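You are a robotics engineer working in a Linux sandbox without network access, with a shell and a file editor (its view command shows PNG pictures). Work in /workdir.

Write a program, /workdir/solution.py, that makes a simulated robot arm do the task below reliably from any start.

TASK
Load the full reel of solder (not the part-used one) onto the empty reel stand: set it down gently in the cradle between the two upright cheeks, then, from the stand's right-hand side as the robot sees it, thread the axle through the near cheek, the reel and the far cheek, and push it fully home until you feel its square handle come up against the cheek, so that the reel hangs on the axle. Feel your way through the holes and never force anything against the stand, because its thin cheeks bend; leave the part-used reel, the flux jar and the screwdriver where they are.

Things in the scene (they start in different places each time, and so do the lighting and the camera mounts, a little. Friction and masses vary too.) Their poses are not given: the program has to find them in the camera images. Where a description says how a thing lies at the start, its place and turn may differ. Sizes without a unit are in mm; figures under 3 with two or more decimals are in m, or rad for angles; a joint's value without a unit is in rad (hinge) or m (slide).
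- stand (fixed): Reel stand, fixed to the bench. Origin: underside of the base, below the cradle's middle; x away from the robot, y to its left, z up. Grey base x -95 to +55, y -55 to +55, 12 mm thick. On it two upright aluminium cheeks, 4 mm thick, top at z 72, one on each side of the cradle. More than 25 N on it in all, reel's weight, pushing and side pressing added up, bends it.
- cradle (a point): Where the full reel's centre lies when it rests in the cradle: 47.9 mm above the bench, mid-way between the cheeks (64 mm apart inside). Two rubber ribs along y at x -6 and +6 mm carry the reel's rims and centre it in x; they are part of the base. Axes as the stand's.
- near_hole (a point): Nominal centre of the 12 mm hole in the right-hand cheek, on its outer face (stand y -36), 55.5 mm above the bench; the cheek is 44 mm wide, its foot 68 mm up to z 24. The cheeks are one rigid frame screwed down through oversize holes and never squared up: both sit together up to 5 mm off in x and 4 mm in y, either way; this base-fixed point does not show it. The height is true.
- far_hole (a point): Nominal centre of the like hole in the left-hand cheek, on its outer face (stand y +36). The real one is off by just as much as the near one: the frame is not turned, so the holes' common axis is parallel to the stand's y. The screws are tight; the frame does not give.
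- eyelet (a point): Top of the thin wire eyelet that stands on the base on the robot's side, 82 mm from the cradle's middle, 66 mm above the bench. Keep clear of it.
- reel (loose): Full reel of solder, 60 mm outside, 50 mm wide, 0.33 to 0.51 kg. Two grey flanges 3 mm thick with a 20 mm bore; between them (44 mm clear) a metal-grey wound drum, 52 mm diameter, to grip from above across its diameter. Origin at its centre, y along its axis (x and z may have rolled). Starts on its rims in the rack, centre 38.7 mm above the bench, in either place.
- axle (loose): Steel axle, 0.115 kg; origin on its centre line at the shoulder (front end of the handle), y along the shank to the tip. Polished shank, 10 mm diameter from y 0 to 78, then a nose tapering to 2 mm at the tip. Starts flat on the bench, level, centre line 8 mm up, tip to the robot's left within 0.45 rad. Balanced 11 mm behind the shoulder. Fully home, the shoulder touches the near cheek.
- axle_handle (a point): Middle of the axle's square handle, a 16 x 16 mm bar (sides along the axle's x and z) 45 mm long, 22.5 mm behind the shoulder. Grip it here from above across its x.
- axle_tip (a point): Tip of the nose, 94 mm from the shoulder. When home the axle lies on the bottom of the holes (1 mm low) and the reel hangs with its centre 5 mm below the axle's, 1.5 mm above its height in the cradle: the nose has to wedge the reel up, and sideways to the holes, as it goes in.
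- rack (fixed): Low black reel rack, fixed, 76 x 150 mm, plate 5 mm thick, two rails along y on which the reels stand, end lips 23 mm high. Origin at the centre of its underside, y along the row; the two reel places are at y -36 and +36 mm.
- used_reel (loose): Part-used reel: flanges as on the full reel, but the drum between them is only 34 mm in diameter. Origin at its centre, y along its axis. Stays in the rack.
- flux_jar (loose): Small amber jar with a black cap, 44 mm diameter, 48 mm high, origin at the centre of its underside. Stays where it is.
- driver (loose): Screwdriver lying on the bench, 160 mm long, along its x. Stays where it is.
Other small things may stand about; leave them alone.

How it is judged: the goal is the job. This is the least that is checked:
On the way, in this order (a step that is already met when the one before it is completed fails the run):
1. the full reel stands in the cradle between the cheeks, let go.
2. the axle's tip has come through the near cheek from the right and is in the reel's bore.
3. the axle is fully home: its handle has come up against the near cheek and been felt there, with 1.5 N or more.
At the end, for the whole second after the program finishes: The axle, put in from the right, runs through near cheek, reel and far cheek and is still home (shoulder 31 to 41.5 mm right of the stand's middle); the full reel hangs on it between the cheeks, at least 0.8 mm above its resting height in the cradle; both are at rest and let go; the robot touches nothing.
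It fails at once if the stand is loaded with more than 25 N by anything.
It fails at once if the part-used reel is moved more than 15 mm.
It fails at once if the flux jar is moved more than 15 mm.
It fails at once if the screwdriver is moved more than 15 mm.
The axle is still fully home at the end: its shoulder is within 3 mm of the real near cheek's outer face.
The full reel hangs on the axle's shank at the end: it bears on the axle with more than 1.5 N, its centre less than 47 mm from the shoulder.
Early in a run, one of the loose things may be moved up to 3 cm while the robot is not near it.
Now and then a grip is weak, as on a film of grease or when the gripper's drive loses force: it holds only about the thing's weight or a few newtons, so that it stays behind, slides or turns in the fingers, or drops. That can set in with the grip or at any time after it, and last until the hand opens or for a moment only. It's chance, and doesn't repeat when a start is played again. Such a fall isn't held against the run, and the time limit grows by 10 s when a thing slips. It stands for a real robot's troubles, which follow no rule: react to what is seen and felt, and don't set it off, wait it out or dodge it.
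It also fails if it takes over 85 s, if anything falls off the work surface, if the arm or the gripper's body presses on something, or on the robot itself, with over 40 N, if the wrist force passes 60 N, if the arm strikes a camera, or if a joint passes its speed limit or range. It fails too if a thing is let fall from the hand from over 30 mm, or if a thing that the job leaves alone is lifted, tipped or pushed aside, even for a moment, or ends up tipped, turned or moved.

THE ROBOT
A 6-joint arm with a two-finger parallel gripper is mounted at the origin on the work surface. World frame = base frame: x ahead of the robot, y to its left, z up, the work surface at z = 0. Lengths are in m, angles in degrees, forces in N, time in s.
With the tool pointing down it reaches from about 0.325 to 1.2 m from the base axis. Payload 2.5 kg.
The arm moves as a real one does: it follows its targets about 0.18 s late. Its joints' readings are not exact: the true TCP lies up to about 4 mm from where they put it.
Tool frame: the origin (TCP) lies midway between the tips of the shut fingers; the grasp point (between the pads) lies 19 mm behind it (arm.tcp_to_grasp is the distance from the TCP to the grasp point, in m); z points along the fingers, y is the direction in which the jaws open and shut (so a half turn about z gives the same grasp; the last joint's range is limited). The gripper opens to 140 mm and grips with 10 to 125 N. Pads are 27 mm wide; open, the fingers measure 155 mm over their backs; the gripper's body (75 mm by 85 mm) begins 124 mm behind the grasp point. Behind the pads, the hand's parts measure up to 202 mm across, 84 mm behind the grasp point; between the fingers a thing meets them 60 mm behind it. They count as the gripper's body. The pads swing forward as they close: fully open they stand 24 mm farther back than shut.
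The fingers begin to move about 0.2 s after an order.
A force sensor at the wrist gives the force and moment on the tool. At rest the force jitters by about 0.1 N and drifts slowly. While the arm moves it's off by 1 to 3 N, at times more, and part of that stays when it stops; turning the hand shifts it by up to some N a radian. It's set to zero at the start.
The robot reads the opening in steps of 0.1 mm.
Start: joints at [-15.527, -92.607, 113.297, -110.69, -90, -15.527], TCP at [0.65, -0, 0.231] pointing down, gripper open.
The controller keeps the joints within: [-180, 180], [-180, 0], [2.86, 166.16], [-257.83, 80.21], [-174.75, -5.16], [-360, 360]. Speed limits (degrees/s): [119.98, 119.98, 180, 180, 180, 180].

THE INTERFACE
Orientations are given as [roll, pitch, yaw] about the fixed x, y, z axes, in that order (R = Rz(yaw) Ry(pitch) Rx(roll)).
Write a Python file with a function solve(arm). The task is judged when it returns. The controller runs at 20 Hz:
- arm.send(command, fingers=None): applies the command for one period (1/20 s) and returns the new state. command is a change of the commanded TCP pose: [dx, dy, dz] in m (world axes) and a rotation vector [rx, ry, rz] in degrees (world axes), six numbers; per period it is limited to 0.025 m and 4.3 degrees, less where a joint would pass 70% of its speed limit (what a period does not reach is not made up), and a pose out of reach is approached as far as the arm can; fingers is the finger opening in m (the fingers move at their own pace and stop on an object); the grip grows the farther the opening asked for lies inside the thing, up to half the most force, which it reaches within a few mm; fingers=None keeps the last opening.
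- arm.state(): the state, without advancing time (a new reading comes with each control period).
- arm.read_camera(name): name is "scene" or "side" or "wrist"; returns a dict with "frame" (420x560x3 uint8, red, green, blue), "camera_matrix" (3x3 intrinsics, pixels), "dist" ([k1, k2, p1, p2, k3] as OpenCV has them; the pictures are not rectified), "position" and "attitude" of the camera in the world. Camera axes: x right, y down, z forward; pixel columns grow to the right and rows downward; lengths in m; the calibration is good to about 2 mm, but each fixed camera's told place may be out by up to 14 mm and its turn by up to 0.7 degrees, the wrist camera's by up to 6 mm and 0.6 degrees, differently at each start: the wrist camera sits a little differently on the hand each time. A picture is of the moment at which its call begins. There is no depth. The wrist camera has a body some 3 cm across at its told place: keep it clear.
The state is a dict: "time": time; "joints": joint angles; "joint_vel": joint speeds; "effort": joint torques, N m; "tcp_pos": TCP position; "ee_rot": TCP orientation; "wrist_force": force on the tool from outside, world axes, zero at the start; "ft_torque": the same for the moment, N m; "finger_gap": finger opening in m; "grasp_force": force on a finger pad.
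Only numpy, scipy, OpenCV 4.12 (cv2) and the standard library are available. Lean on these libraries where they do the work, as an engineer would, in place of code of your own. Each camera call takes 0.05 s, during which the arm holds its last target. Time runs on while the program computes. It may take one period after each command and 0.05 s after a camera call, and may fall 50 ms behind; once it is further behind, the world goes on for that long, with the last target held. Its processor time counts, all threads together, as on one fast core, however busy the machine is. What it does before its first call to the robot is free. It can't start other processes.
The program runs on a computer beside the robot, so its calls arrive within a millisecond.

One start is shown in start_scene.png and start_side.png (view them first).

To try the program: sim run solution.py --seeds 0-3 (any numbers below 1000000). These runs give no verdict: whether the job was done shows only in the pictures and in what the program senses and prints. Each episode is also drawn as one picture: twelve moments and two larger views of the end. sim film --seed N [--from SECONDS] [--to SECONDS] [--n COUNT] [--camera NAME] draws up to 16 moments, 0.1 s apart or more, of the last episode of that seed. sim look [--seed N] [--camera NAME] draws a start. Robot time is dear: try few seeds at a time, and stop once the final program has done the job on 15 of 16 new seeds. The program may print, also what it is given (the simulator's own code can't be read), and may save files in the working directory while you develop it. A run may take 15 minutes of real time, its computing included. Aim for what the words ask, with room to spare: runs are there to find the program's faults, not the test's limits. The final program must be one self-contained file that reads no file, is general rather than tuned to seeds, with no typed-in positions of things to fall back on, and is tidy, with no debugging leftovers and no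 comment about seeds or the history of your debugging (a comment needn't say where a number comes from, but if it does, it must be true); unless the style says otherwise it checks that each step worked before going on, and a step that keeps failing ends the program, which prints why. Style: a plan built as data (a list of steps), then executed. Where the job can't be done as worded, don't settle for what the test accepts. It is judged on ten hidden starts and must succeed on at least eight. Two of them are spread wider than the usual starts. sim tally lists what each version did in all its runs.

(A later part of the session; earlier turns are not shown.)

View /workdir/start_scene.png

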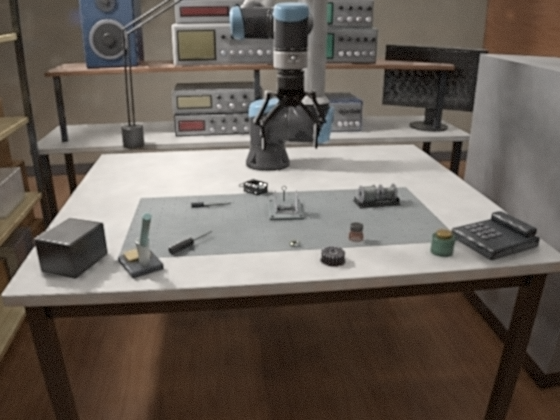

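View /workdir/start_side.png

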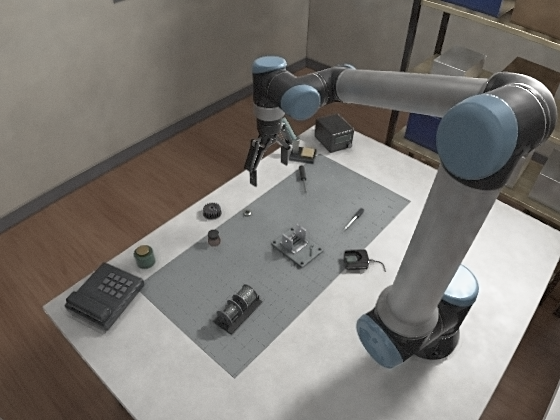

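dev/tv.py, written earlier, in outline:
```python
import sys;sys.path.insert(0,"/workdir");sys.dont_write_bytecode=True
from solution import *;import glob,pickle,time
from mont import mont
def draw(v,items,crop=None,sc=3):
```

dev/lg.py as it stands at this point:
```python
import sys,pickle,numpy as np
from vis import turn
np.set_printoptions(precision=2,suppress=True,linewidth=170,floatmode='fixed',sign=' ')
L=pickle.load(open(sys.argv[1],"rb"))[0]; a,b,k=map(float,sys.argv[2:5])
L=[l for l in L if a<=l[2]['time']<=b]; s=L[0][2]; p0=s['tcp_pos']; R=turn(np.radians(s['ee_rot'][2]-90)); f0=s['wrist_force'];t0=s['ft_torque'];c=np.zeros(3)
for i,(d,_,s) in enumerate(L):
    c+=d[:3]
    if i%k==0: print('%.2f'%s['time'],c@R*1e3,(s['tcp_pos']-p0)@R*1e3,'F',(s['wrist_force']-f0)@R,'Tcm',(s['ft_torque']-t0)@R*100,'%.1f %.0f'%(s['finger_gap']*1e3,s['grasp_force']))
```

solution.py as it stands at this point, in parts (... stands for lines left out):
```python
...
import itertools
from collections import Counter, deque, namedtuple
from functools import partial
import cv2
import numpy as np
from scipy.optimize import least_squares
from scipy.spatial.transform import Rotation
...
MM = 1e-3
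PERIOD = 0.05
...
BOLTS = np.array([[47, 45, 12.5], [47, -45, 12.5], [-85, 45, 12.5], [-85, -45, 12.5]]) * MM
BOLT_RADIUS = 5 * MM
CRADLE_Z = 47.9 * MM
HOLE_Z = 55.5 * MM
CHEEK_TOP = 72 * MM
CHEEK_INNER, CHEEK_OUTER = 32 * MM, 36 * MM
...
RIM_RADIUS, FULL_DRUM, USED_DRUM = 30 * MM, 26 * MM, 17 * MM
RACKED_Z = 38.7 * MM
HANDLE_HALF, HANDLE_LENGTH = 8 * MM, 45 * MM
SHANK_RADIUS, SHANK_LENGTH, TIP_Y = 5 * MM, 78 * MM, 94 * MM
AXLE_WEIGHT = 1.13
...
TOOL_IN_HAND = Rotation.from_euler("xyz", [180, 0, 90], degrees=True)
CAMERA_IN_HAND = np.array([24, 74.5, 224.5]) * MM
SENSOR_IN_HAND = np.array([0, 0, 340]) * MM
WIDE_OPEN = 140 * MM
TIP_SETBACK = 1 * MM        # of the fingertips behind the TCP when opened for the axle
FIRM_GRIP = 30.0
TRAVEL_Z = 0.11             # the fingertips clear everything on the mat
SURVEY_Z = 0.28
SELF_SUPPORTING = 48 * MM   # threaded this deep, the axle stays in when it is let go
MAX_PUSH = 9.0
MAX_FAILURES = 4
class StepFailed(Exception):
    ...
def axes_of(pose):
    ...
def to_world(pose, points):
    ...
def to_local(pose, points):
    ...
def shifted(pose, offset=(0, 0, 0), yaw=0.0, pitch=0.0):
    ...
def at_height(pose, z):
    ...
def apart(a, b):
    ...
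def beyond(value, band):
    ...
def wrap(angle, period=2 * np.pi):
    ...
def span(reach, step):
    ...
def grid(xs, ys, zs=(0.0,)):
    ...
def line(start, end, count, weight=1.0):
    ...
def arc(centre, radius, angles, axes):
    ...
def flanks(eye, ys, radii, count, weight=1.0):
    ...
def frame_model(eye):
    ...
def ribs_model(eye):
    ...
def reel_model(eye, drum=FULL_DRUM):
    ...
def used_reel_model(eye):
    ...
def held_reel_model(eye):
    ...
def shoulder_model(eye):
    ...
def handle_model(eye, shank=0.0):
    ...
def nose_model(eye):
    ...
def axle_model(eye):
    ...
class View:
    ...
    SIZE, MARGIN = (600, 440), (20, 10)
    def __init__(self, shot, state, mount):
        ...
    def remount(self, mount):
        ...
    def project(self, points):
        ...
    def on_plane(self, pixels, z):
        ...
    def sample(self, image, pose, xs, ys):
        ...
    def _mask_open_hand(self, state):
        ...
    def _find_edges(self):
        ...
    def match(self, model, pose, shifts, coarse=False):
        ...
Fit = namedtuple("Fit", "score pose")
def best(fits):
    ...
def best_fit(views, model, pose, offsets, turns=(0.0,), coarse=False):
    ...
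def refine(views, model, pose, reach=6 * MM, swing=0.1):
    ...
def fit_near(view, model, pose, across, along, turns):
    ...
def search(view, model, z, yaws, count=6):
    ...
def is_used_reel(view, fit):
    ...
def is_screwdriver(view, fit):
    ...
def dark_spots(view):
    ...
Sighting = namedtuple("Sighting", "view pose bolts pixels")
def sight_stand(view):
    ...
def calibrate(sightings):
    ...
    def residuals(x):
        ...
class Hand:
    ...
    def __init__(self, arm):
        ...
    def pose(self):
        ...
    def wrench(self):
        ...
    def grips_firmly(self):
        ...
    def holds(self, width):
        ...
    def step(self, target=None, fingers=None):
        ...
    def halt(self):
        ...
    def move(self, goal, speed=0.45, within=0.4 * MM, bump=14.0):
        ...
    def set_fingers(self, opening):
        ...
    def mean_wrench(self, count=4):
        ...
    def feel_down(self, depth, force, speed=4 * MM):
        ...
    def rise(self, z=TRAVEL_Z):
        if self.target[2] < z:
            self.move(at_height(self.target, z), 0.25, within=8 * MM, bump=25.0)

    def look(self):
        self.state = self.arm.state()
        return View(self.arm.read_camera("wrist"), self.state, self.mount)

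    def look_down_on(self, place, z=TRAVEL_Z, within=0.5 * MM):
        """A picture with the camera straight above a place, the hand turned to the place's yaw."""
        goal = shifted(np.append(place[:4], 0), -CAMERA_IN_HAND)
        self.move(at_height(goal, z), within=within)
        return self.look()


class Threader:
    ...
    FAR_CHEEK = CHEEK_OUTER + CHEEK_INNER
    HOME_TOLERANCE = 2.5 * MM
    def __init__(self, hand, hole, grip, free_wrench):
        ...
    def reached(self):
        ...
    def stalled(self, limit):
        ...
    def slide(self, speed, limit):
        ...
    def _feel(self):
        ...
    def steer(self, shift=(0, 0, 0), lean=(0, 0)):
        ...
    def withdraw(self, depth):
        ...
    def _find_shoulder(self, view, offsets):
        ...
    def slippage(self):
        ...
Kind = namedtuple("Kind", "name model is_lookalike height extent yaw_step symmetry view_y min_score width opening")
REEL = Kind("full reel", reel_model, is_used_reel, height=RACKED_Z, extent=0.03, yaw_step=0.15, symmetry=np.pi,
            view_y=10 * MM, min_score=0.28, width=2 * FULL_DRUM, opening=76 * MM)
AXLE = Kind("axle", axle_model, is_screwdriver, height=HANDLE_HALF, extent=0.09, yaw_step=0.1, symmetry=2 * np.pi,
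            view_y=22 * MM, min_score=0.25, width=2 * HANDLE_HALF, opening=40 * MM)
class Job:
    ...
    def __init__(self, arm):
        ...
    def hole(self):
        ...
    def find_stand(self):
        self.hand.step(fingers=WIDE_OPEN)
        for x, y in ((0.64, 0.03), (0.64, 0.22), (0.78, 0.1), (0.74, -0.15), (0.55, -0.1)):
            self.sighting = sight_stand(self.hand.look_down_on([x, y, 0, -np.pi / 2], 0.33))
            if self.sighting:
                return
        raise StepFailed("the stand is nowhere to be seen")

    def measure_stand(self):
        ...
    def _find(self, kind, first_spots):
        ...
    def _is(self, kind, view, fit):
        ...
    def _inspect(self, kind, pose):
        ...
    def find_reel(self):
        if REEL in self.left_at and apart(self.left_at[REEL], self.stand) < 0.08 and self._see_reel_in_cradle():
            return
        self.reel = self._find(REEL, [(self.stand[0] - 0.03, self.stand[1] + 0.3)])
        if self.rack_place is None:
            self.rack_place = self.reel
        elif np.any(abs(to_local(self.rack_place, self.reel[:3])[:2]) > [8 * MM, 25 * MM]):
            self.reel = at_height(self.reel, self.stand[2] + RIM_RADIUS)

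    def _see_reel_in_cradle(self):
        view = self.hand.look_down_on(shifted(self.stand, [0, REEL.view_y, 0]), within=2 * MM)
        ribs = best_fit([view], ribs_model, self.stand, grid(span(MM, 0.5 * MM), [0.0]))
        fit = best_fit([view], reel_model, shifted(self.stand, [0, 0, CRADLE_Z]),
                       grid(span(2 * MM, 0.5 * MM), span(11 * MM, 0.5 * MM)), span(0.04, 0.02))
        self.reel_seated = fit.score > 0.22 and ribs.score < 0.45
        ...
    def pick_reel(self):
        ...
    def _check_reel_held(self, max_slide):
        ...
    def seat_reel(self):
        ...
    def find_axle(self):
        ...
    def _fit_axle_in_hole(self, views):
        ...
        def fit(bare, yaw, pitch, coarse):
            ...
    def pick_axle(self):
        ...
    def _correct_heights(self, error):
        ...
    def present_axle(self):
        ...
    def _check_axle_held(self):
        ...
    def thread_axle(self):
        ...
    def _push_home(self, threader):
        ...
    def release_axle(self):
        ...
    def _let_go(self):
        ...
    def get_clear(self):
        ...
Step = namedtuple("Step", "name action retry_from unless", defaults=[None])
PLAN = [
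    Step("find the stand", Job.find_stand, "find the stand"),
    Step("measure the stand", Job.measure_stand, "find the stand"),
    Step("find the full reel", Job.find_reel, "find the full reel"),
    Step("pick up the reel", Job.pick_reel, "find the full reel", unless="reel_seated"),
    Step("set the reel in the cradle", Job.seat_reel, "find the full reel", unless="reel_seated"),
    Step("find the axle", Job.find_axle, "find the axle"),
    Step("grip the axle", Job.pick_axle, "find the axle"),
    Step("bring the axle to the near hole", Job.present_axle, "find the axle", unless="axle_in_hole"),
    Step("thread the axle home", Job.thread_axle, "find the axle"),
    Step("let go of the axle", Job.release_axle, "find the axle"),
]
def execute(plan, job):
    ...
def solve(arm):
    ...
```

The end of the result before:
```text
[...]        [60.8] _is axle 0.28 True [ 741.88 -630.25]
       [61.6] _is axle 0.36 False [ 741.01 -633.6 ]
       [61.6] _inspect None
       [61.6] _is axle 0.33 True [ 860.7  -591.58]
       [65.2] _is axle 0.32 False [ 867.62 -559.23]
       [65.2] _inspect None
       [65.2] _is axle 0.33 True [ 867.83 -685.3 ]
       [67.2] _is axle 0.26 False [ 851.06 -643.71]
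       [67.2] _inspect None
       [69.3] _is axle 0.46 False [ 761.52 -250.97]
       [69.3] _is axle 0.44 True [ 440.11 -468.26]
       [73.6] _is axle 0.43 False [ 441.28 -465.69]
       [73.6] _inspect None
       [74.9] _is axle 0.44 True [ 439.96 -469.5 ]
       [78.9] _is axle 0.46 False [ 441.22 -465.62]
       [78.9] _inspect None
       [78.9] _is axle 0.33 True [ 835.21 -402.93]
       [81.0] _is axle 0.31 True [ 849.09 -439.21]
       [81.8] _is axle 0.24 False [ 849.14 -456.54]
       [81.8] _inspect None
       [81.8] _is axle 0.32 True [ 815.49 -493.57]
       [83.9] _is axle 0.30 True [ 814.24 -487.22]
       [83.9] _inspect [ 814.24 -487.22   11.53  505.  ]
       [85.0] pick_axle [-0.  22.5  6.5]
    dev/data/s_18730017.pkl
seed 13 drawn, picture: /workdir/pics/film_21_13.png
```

```bash
cd /workdir/dev; python3 - <<'E'
from tv import *
ims=[]
for f,T in (('data/s_18602385.pkl',(18.1,19.5,28.2)),('data/s_18730017.pkl',(21,23.3,28.4,36,61.5))):
    S=pickle.load(open(f,'rb'))[1]
    for t in T: ims.append(min(S,key=lambda c:abs(c['state']['time']-t))['frame'])
mont(ims,4,'m0.png',.85)
E
cd ..; sim film --seed 9 --from 15.4 --to 16.9 --n 12 --camera side; cd dev; python3 lg.py data/s_18651846.pkl 33.5 37 5
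```

View /workdir/dev/m0.png

```text
picture: /workdir/pics/part_0_9.png
33.51 [-0.00  0.50  0.01] [ 0.00  0.00  0.00] F [ 0.00  0.00  0.00] Tcm [ 0.00  0.00  0.00] 12.4 63
33.81 [-0.01  3.00  0.05] [-0.04  2.78  0.06] F [-0.05 -0.01 -0.54] Tcm [-8.57  3.21 -1.52] 12.4 63
34.06 [-0.01  5.50  0.07] [-0.08  5.01  0.06] F [-0.64 -0.12  0.19] Tcm [-5.25 25.73  4.33] 15.9 63
34.36 [-0.01  8.00  0.08] [-0.04  7.77  0.12] F [-0.76  0.14  0.42] Tcm [-0.25 14.32  2.79] 16.0 63
34.61 [-0.01 10.50  0.08] [-0.04 10.00  0.12] F [-0.52 -0.49  0.30] Tcm [  1.97  14.58   2.36] 16.0 63
34.91 [-0.01 13.00  0.08] [-0.05 12.78  0.13] F [-0.50  0.08  0.75] Tcm [  2.90  16.77   2.46] 16.0 63
35.16 [-0.01 15.50  0.08] [-0.04 15.00  0.13] F [-0.62 -0.16  0.31] Tcm [  3.64  15.78   2.55] 16.0 63
35.46 [-0.01 18.00  0.08] [-0.04 17.78  0.13] F [-0.58  0.24  0.34] Tcm [  2.16  15.72   2.69] 16.0 63
35.71 [-0.01 20.50  0.08] [-0.04 20.00  0.14] F [-0.70 -0.06  0.63] Tcm [  2.11  16.69   2.19] 16.0 63
36.01 [-0.01 23.00  0.08] [-0.05 22.78  0.13] F [-0.77 -0.11  0.39] Tcm [  2.95  15.31   2.28] 16.0 63
36.26 [-0.01 25.50  0.08] [-0.05 25.00  0.13] F [-0.60  0.59  0.72] Tcm [  0.76  16.12   2.42] 16.0 63
36.56 [-0.01 28.00  0.08] [-0.05 27.78  0.13] F [-0.54 -0.07  0.32] Tcm [  2.23  17.42   3.44] 16.0 63
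36.81 [-0.01 30.50  0.08] [-0.04 30.00  0.13] F [-0.39  0.00  0.51] Tcm [  3.08  15.80   2.12] 16.0 63
```

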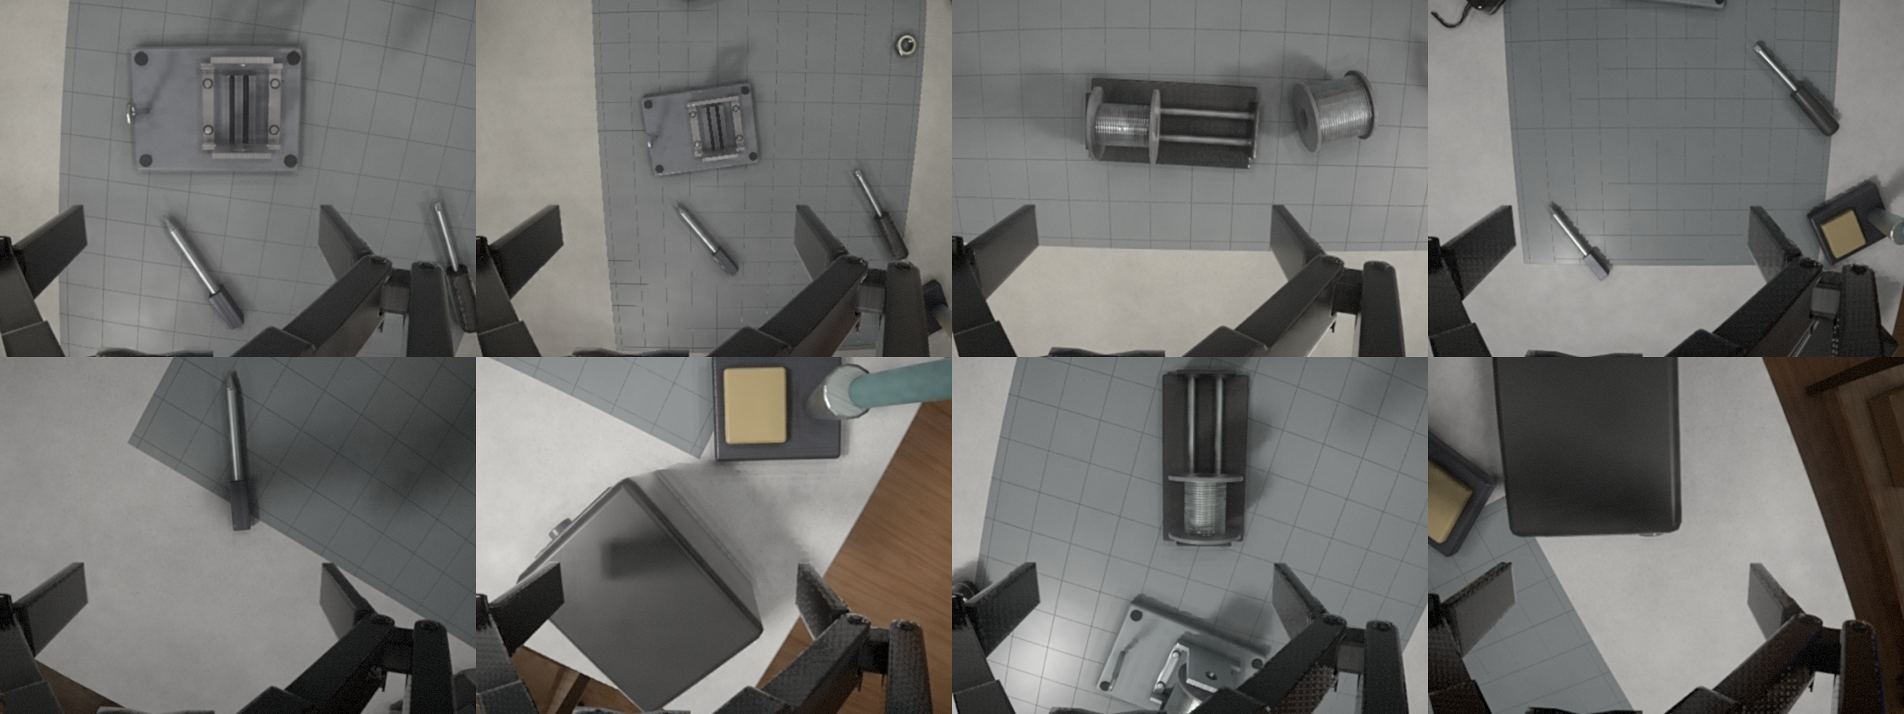

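```bash
cd /workdir/dev; cat > t4.py <<'E'
from tv import *
from multiprocessing import Pool
np.set_printoptions(precision=2,floatmode='fixed')
H=HANDLE_HALF
def axle_parts(eye):
    return [line([-4*MM,0,H],[4*MM,0,H],8),line([-6*MM,-.045,H],[6*MM,-.045,H],8),line([-H,-.043,H],[-H,-.002,H],12),line([H,-.043,H],[H,-.002,H],12),np.vstack(flanks(eye,(4*MM,75*MM),(4*MM,4*MM),14))]
def reel_parts(eye):
    a=np.arctan2(eye[2], eye[0]) + np.arcsin(np.linspace(-0.97, 0.97, 14))
    return [np.vstack([arc([0,s*y*MM,0],.03,a,(0,2)) for y in (22,25)]) for s in (-1,1)]+flanks(eye,(-.02,.02),(.026,.026),12)+[np.vstack([arc([0,y*MM,0],.026,a[2:-2],(0,2)) for y in np.linspace(-17,17,12)])]
def parts(v,pose,pm):
    o=grid(span(1.5*MM,.5*MM),span(1.5*MM,.5*MM))
    return np.array([best_fit([v],lambda e:p,pose,o).score for p in pm(to_local(pose,v.eye))])
def dark(v,pose):
    band,clear=(v.sample(i,pose,span(50*MM,MM),np.arange(-100,50)*MM) for i in (v.grey,v.clear))
    l,m,r=(np.median(band[:,s],axis=1) for s in (slice(0,20),slice(46,55),slice(81,101)))
    return np.count_nonzero((m<.75*np.minimum(l,r))&(clear[:,50]>0))
def work(f):
    S=pickle.load(open(f,'rb'))[1]; out=[]
    for c in S:
        if c['by'][0] not in('look_down_on',) or c['by'][1] not in('_inspect','_see_reel_in_cradle'): continue
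        v=View(c,c['state'],c['mount']); z=c['job']['stand'][2]
        for k,pm in ((AXLE,axle_parts),(REEL,reel_parts)):
            seen=[]
            for fit in search(v,k.model,z+k.height,span(k.symmetry/2,k.yaw_step)):
                if fit.score<.25 or any(apart(fit.pose,p)<.03 for p in seen): continue
                seen.append(fit.pose); p=parts(v,fit.pose,pm)
                out.append((k.name,fit.score,p,dark(v,fit.pose) if k is AXLE else int(is_used_reel(v,fit)),f[-10:-4],c['state']['time'],fit.pose[[0,1,3]],apart(fit.pose,v.eye),apart(fit.pose,c['job']['stand'])))
    return out
if __name__=='__main__':
    R=sum(Pool(4).map(work,sorted(glob.glob('data/s_*'))),[]); pickle.dump(R,open('R.pkl','wb'))
    for n,N in (('axle',60),('full reel',75)):
        L=sorted([r for r in R if r[0]==n and (n=='axle' and r[8]>.11 or n!='axle' and not r[3])],key=lambda r:-r[2].min()); print(len(L))
        for r in L[:N]+[r for r in L[N:] if r[7]<.035]: print('%s %.2f %s %d %s %.0f %s off %.2f st %.2f'%r)
E
OMP_NUM_THREADS=1 python3 t4.py
```

```text
210
axle 0.43 [0.64 0.68 0.56 0.60 0.69] 47 651846 20 [ 0.41 -0.34  0.03] off 0.02 st 0.38
axle 0.49 [0.54 0.69 0.75 0.68 0.50] 50 199099 24 [ 0.64 -0.23  0.41] off 0.02 st 0.38
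axle 0.42 [0.70 0.58 0.41 0.52 0.64] 47 222848 38 [ 0.50 -0.30  0.69] off 0.03 st 0.18
axle 0.43 [0.64 0.65 0.40 0.54 0.65] 47 222848 25 [ 0.50 -0.30  0.69] off 0.02 st 0.18
axle 0.43 [0.71 0.58 0.39 0.52 0.64] 47 222848 52 [ 0.50 -0.30  0.69] off 0.03 st 0.18
axle 0.41 [0.71 0.58 0.38 0.50 0.64] 46 222848 65 [ 0.50 -0.30  0.69] off 0.03 st 0.18
axle 0.44 [0.65 0.75 0.60 0.38 0.58] 48 126790 24 [ 0.48 -0.37  0.18] off 0.02 st 0.49
axle 0.41 [0.50 0.59 0.37 0.72 0.52] 51 205063 31 [ 0.55 -0.29 -0.12] off 0.02 st 0.27
axle 0.42 [0.52 0.73 0.45 0.36 0.64] 46 730017 42 [ 0.44 -0.47  0.58] off 0.02 st 0.43
axle 0.42 [0.52 0.73 0.45 0.36 0.61] 46 730017 23 [ 0.44 -0.47  0.58] off 0.03 st 0.43
axle 0.46 [0.60 0.39 0.64 0.35 0.45] 2 602385 28 [0.47 0.24 3.14] off 0.04 st 0.36
axle 0.45 [0.71 0.41 0.64 0.34 0.47] 3 602385 28 [ 0.47  0.24 -3.15] off 0.04 st 0.36
axle 0.44 [0.38 0.46 0.44 0.33 0.62] 50 286632 32 [ 0.42 -0.39 -0.39] off 0.03 st 0.50
axle 0.42 [0.51 0.52 0.32 0.70 0.52] 51 205063 23 [ 0.55 -0.29 -0.12] off 0.02 st 0.27
axle 0.34 [0.60 0.50 0.64 0.63 0.29] 38 602385 24 [ 0.49  0.24 -3.13] off 0.06 st 0.36
axle 0.51 [0.52 0.26 0.70 0.25 0.56] 2 730017 36 [0.52 0.14 0.31] off 0.02 st 0.21
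axle 0.56 [0.68 0.51 0.74 0.25 0.58] 3 730017 35 [0.52 0.14 0.29] off 0.02 st 0.21
axle 0.32 [0.57 0.47 0.60 0.43 0.23] 10 602385 11 [ 0.44  0.21 -0.11] off 0.02 st 0.33
axle 0.51 [0.65 0.76 0.23 0.70 0.72] 47 203187 24 [ 0.59 -0.35 -0.40] off 0.02 st 0.46
axle 0.36 [0.32 0.80 0.60 0.29 0.23] 56 126790 9 [ 0.46  0.36 -2.93] off 0.03 st 0.25
axle 0.37 [0.43 0.23 0.60 0.52 0.41] 69 140270 26 [0.49 0.33 0.25] off 0.07 st 0.21
axle 0.42 [0.29 0.45 0.22 0.34 0.62] 50 286632 31 [ 0.42 -0.39 -0.39] off 0.05 st 0.50
axle 0.52 [0.58 0.32 0.72 0.22 0.55] 0 730017 36 [0.52 0.13 0.30] off 0.03 st 0.21
axle 0.38 [0.40 0.22 0.63 0.52 0.44] 69 126790 9 [0.49 0.33 0.24] off 0.07 st 0.21
axle 0.34 [0.27 0.63 0.61 0.28 0.22] 60 140270 34 [ 0.47  0.36 -2.93] off 0.04 st 0.25
axle 0.37 [0.21 0.80 0.59 0.26 0.22] 56 140270 17 [ 0.46  0.36 -2.92] off 0.03 st 0.25
axle 0.34 [0.27 0.80 0.57 0.25 0.21] 59 140270 9 [ 0.46  0.36 -2.92] off 0.03 st 0.26
axle 0.46 [0.38 0.64 0.21 0.21 0.66] 95 730017 46 [ 0.44 -0.47  0.61] off 0.02 st 0.43
axle 0.38 [0.76 0.20 0.39 0.47 0.39] 80 730017 36 [0.55 0.14 0.43] off 0.05 st 0.21
axle 0.42 [0.49 0.20 0.66 0.62 0.42] 75 203187 9 [ 0.49  0.38 -0.18] off 0.08 st 0.28
axle 0.46 [0.34 0.64 0.19 0.22 0.66] 95 730017 79 [ 0.44 -0.47  0.61] off 0.02 st 0.43
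axle 0.41 [0.58 0.19 0.67 0.70 0.48] 61 651846 9 [0.60 0.15 0.28] off 0.08 st 0.19
axle 0.42 [0.58 0.18 0.66 0.57 0.44] 38 140270 26 [0.43 0.31 0.36] off 0.07 st 0.21
axle 0.46 [0.28 0.62 0.18 0.24 0.66] 95 730017 27 [ 0.44 -0.47  0.62] off 0.02 st 0.43
axle 0.43 [0.22 0.60 0.18 0.21 0.65] 95 730017 74 [ 0.44 -0.47  0.61] off 0.02 st 0.43
axle 0.40 [0.46 0.18 0.67 0.69 0.40] 62 139921 9 [0.55 0.25 0.21] off 0.08 st 0.31
axle 0.38 [0.18 0.46 0.44 0.53 0.52] 53 252480 24 [ 0.47 -0.39 -0.15] off 0.03 st 0.30
axle 0.36 [0.50 0.17 0.64 0.51 0.40] 71 140270 9 [0.49 0.33 0.24] off 0.08 st 0.21
axle 0.30 [0.41 0.18 0.41 0.65 0.17] 65 141535 26 [ 0.57  0.37 -0.30] off 0.02 st 0.22
axle 0.34 [0.78 0.25 0.65 0.16 0.18] 48 205063 9 [0.52 0.23 0.04] off 0.03 st 0.28
axle 0.28 [0.20 0.56 0.39 0.34 0.16] 43 730017 9 [ 0.53  0.19 -2.94] off 0.03 st 0.26
axle 0.43 [0.15 0.50 0.39 0.34 0.61] 50 286632 24 [ 0.43 -0.37 -0.43] off 0.03 st 0.49
axle 0.37 [0.40 0.15 0.67 0.64 0.39] 68 730017 9 [0.56 0.14 0.24] off 0.08 st 0.20
axle 0.36 [0.16 0.74 0.77 0.77 0.15] 86 602385 28 [ 0.46  0.19 -0.04] off 0.03 st 0.31
axle 0.38 [0.47 0.15 0.61 0.54 0.39] 69 140270 34 [0.49 0.33 0.24] off 0.07 st 0.21
axle 0.30 [0.48 0.57 0.60 0.33 0.15] 4 141535 35 [ 0.53  0.38 -0.24] off 0.03 st 0.23
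axle 0.42 [0.68 0.26 0.60 0.15 0.50] 0 602385 24 [0.45 0.24 3.10] off 0.04 st 0.36
axle 0.42 [0.41 0.14 0.65 0.69 0.39] 65 139921 34 [0.55 0.25 0.21] off 0.08 st 0.31
axle 0.35 [0.14 0.74 0.60 0.28 0.23] 41 651846 9 [ 0.64  0.21 -3.00] off 0.03 st 0.24
axle 0.41 [0.55 0.14 0.66 0.60 0.42] 38 140270 17 [0.43 0.31 0.36] off 0.07 st 0.21
axle 0.39 [0.48 0.14 0.66 0.72 0.42] 70 286632 9 [0.43 0.34 0.12] off 0.08 st 0.25
axle 0.41 [0.61 0.14 0.66 0.62 0.44] 39 126790 9 [0.43 0.31 0.36] off 0.07 st 0.21
axle 0.33 [0.14 0.78 0.53 0.27 0.23] 55 140270 26 [ 0.46  0.36 -2.93] off 0.03 st 0.25
axle 0.41 [0.58 0.13 0.66 0.62 0.46] 38 140270 9 [0.43 0.31 0.36] off 0.07 st 0.21
axle 0.40 [0.41 0.13 0.67 0.68 0.43] 62 139921 17 [0.55 0.25 0.21] off 0.08 st 0.31
axle 0.35 [0.74 0.13 0.65 0.44 0.32] 18 252480 9 [0.45 0.22 0.21] off 0.02 st 0.33
axle 0.36 [0.44 0.13 0.59 0.59 0.43] 48 730017 9 [0.50 0.12 0.34] off 0.08 st 0.20
axle 0.28 [0.40 0.72 0.34 0.66 0.13] 57 139921 26 [0.49 0.33 1.78] off 0.02 st 0.40
axle 0.37 [0.34 0.13 0.55 0.63 0.38] 75 286632 9 [0.49 0.35 0.02] off 0.08 st 0.24
axle 0.29 [0.58 0.72 0.41 0.70 0.12] 57 139921 9 [0.49 0.33 1.79] off 0.02 st 0.40
axle 0.31 [0.55 0.73 0.38 0.67 0.12] 55 139921 17 [0.49 0.33 1.78] off 0.02 st 0.40
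axle 0.35 [0.46 0.44 0.36 0.12 0.24] 1 222848 11 [ 0.47  0.21 -0.02] off 0.02 st 0.33
axle 0.30 [0.42 0.54 0.61 0.30 0.11] 2 141535 26 [ 0.53  0.38 -0.23] off 0.03 st 0.23
axle 0.37 [0.58 0.19 0.50 0.11 0.34] 3 252480 9 [0.48 0.23 0.30] off 0.02 st 0.34
axle 0.36 [0.68 0.71 0.22 0.27 0.10] 23 141535 18 [ 0.54  0.38 -0.32] off 0.02 st 0.22
axle 0.31 [0.60 0.49 0.71 0.47 0.10] 2 222848 11 [ 0.44  0.21 -0.06] off 0.02 st 0.33
axle 0.33 [0.09 0.70 0.39 0.31 0.30] 2 203187 9 [0.54 0.42 2.90] off 0.03 st 0.31
axle 0.34 [0.50 0.42 0.36 0.08 0.23] 1 602385 11 [ 0.47  0.21 -0.02] off 0.02 st 0.33
axle 0.27 [0.48 0.24 0.06 0.16 0.30] 8 141535 35 [ 0.56  0.38 -0.34] off 0.01 st 0.22
axle 0.28 [0.35 0.18 0.24 0.05 0.31] 11 141535 9 [ 0.57  0.38 -0.28] off 0.01 st 0.22
axle 0.38 [0.04 0.75 0.76 0.77 0.15] 86 602385 28 [ 0.46  0.19 -0.04] off 0.03 st 0.31
axle 0.29 [0.79 0.36 0.71 0.38 0.03] 18 139921 34 [0.48 0.32 0.30] off 0.02 st 0.39
axle 0.33 [0.01 0.78 0.08 0.43 0.25] 3 651846 9 [ 0.60  0.20 -2.81] off 0.03 st 0.23
axle 0.39 [0.34 0.55 0.64 0.01 0.31] 4 205063 9 [0.56 0.22 0.01] off 0.02 st 0.27
axle 0.29 [0.70 0.01 0.07 0.36 0.39] 41 730017 29 [ 0.80 -0.48 -1.10] off 0.01 st 0.47
axle 0.30 [0.71 0.01 0.07 0.37 0.38] 41 730017 84 [ 0.80 -0.48 -1.11] off 0.01 st 0.47
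axle 0.30 [0.75 0.01 0.05 0.25 0.38] 42 730017 28 [ 0.80 -0.48 -1.12] off 0.00 st 0.47
axle 0.26 [0.09 0.00 0.70 0.16 0.29] 16 602385 24 [0.43 0.20 0.01] off 0.01 st 0.33
axle 0.28 [-0.00  0.70  0.80  0.03  0.33] 79 730017 82 [ 0.86 -0.45  2.07] off 0.02 st 0.47
axle 0.26 [ 0.14  0.20  0.12 -0.01  0.52] 51 286632 9 [ 0.49  0.44 -3.10] off 0.03 st 0.33
axle 0.35 [-0.11  0.58  0.56  0.62  0.30] 48 730017 36 [ 0.51  0.18 -2.98] off 0.02 st 0.25
axle 0.30 [-0.18  0.11  0.41  0.32  0.46] 6 126790 24 [ 0.47 -0.32 -3.00] off 0.03 st 0.44
axle 0.26 [-0.28  0.09  0.27  0.47  0.40] 52 205063 31 [ 0.55 -0.24  2.94] off 0.03 st 0.22
axle 0.35 [-0.28  0.02  0.77  0.04  0.59] 0 730017 62 [ 0.79 -0.66  1.21] off 0.03 st 0.63
axle 0.25 [-0.35  0.01  0.23  0.45  0.40] 53 205063 23 [ 0.55 -0.24  2.94] off 0.03 st 0.22
axle 0.36 [-0.40  0.68  0.04  0.77  0.52] 0 730017 62 [ 0.74 -0.63 -2.02] off 0.03 st 0.59
59
full reel 0.32 [0.29 0.16 0.44 0.59 0.16] 0 602385 28 [0.47 0.26 1.42] off 0.06 st 0.38
full reel 0.34 [0.34 0.18 0.47 0.59 0.15] 0 602385 24 [ 0.45  0.26 -1.53] off 0.06 st 0.38
full reel 0.59 [0.62 0.45 0.65 0.68 0.10] 0 141535 18 [ 0.55  0.36 -0.28] off 0.01 st 0.20
full reel 0.60 [0.59 0.46 0.78 0.76 0.09] 0 651846 9 [0.62 0.22 0.22] off 0.01 st 0.25
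full reel 0.60 [0.63 0.45 0.66 0.68 0.09] 0 141535 9 [ 0.55  0.36 -0.28] off 0.02 st 0.20
full reel 0.33 [0.50 0.41 0.45 0.34 0.09] 0 730017 20 [ 0.58 -0.06 -0.10] off 0.01 st 0.00
full reel 0.39 [0.18 0.16 0.70 0.69 0.09] 0 203187 9 [0.53 0.43 1.37] off 0.01 st 0.33
full reel 0.57 [0.52 0.43 0.74 0.73 0.08] 0 286632 9 [0.46 0.41 0.05] off 0.02 st 0.30
full reel 0.63 [0.67 0.47 0.73 0.75 0.08] 0 126790 9 [0.44 0.37 0.28] off 0.01 st 0.27
full reel 0.64 [0.67 0.49 0.73 0.76 0.08] 0 140270 9 [0.44 0.37 0.29] off 0.01 st 0.27
full reel 0.62 [0.60 0.50 0.72 0.65 0.07] 0 222848 11 [ 0.46  0.18 -0.04] off 0.01 st 0.30
full reel 0.63 [0.61 0.51 0.72 0.65 0.07] 0 602385 11 [ 0.46  0.18 -0.04] off 0.01 st 0.30
full reel 0.65 [0.67 0.54 0.71 0.74 0.07] 0 140270 17 [0.44 0.37 0.28] off 0.01 st 0.27
full reel 0.42 [0.50 0.45 0.20 0.49 0.07] 0 252480 20 [ 0.52 -0.11 -0.18] off 0.02 st 0.01
full reel 0.64 [0.68 0.50 0.73 0.75 0.06] 0 140270 34 [0.44 0.37 0.28] off 0.01 st 0.27
full reel 0.40 [0.52 0.39 0.40 0.52 0.06] 0 203187 20 [ 0.56  0.11 -0.12] off 0.01 st 0.00
full reel 0.59 [0.62 0.47 0.63 0.66 0.06] 0 141535 35 [ 0.55  0.36 -0.28] off 0.01 st 0.20
full reel 0.58 [0.61 0.46 0.65 0.66 0.06] 0 141535 26 [ 0.55  0.36 -0.27] off 0.01 st 0.20
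full reel 0.61 [0.61 0.44 0.72 0.72 0.06] 0 730017 9 [0.51 0.19 0.27] off 0.01 st 0.26
full reel 0.64 [0.68 0.47 0.72 0.75 0.05] 0 140270 26 [0.44 0.37 0.30] off 0.01 st 0.27
full reel 0.26 [0.20 0.25 0.05 0.65 0.06] 0 205063 20 [ 0.58 -0.00  1.44] off 0.06 st 0.06
full reel 0.63 [0.68 0.48 0.75 0.67 0.05] 0 205063 9 [ 0.54  0.20 -0.01] off 0.01 st 0.25
full reel 0.32 [0.30 0.41 0.23 0.43 0.04] 0 286632 20 [ 0.51  0.11 -0.18] off 0.02 st 0.00
full reel 0.66 [0.68 0.54 0.75 0.68 0.04] 0 252480 9 [0.47 0.20 0.27] off 0.01 st 0.31
full reel 0.47 [0.47 0.52 0.78 0.06 0.03] 0 730017 28 [ 0.81 -0.43 -1.08] off 0.05 st 0.43
full reel 0.47 [0.47 0.54 0.77 0.06 0.03] 0 730017 84 [ 0.81 -0.43 -1.09] off 0.04 st 0.43
full reel 0.39 [0.37 0.47 0.03 0.71 0.02] 0 730017 81 [ 0.82 -0.43 -1.09] off 0.05 st 0.44
full reel 0.28 [0.37 0.09 0.68 0.05 0.02] 0 222848 11 [0.47 0.24 1.48] off 0.04 st 0.36
full reel 0.40 [0.36 0.48 0.02 0.73 0.02] 0 730017 82 [ 0.82 -0.43 -1.07] off 0.05 st 0.44
full reel 0.25 [0.02 0.35 0.04 0.74 0.04] 0 730017 62 [ 0.77 -0.53  1.11] off 0.11 st 0.50
full reel 0.26 [0.02 0.55 0.04 0.44 0.10] 0 730017 54 [ 0.76 -0.57  1.19] off 0.11 st 0.54
full reel 0.62 [0.66 0.48 0.78 0.68 0.02] 0 199099 9 [ 0.55  0.41 -0.01] off 0.01 st 0.27
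full reel 0.39 [0.58 0.41 0.50 0.30 0.02] 0 126790 20 [ 0.52  0.11 -0.07] off 0.01 st 0.01
full reel 0.46 [0.47 0.52 0.75 0.01 0.02] 0 730017 54 [ 0.81 -0.43 -1.10] off 0.04 st 0.43
full reel 0.36 [0.45 0.43 0.15 0.47 0.01] 0 205063 20 [ 0.63 -0.03 -0.09] off 0.01 st 0.00
full reel 0.28 [0.38 0.08 0.68 0.01 0.02] 0 602385 11 [0.47 0.24 1.49] off 0.04 st 0.36
full reel 0.28 [0.52 0.03 0.56 0.01 0.05] 0 730017 67 [ 0.72 -0.60 -0.43] off 0.17 st 0.56
full reel 0.46 [0.47 0.53 0.01 0.75 0.02] 0 730017 29 [ 0.81 -0.43 -1.04] off 0.04 st 0.44
full reel 0.62 [0.62 0.50 0.76 0.70 0.01] 0 139921 17 [0.51 0.30 0.26] off 0.01 st 0.36
full reel 0.26 [0.04 0.51 0.00 0.48 0.11] 0 730017 28 [ 0.76 -0.57  1.18] off 0.10 st 0.54
full reel 0.46 [ 0.49  0.49 -0.00  0.76  0.03] 0 730017 47 [ 0.81 -0.43 -1.07] off 0.04 st 0.44
full reel 0.26 [-0.00  0.49  0.01  0.65  0.08] 0 730017 47 [ 0.76 -0.56  1.19] off 0.10 st 0.53
full reel 0.62 [ 0.63  0.50  0.76  0.69 -0.00] 0 139921 34 [0.51 0.30 0.26] off 0.01 st 0.36
full reel 0.25 [ 0.00  0.73 -0.00  0.02  0.07] 0 730017 74 [ 0.40 -0.45 -0.96] off 0.03 st 0.44
full reel 0.26 [ 0.52 -0.02  0.73  0.02  0.04] 0 730017 62 [ 0.74 -0.61 -0.43] off 0.04 st 0.57
full reel 0.27 [ 0.51 -0.02  0.01  0.68  0.05] 0 730017 67 [ 0.83 -0.65 -0.48] off 0.05 st 0.64
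full reel 0.26 [ 0.40  0.16 -0.02  0.48  0.19] 0 602385 19 [ 0.52 -0.12 -1.38] off 0.03 st 0.02
full reel 0.28 [ 0.47 -0.03  0.75  0.09 -0.02] 0 730017 61 [ 0.73 -0.60 -0.33] off 0.10 st 0.56
full reel 0.61 [ 0.64  0.51  0.76  0.70 -0.03] 0 139921 9 [0.51 0.30 0.27] off 0.01 st 0.36
full reel 0.25 [-0.02  0.61 -0.03  0.46  0.15] 0 730017 29 [ 0.76 -0.57  1.19] off 0.11 st 0.54
full reel 0.25 [-0.00  0.59 -0.03  0.47  0.15] 0 730017 84 [ 0.76 -0.57  1.20] off 0.11 st 0.54
full reel 0.28 [-0.04  0.51  0.03  0.76  0.02] 0 730017 65 [ 0.87 -0.59 -0.44] off 0.03 st 0.60
full reel 0.62 [ 0.63  0.48  0.77  0.69 -0.04] 0 139921 26 [0.51 0.30 0.26] off 0.01 st 0.36
full reel 0.30 [ 0.42  0.44 -0.14  0.62  0.27] 0 730017 36 [ 0.51  0.16 -1.25] off 0.01 st 0.24
full reel 0.28 [ 0.18  0.61  0.58 -0.16  0.22] 0 602385 24 [0.47 0.18 1.52] off 0.04 st 0.30
full reel 0.29 [ 0.54  0.28  0.62 -0.17  0.22] 0 602385 28 [ 0.47  0.20 -1.53] off 0.01 st 0.32
full reel 0.29 [ 0.66  0.12 -0.18  0.69  0.24] 0 602385 28 [0.45 0.20 1.50] off 0.03 st 0.33
full reel 0.27 [ 0.41  0.46 -0.19  0.59  0.28] 0 730017 36 [ 0.51  0.16 -1.24] off 0.00 st 0.24
full reel 0.26 [ 0.39  0.43  0.49 -0.20  0.29] 0 730017 36 [ 0.50  0.19 -1.28] off 0.04 st 0.27
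```

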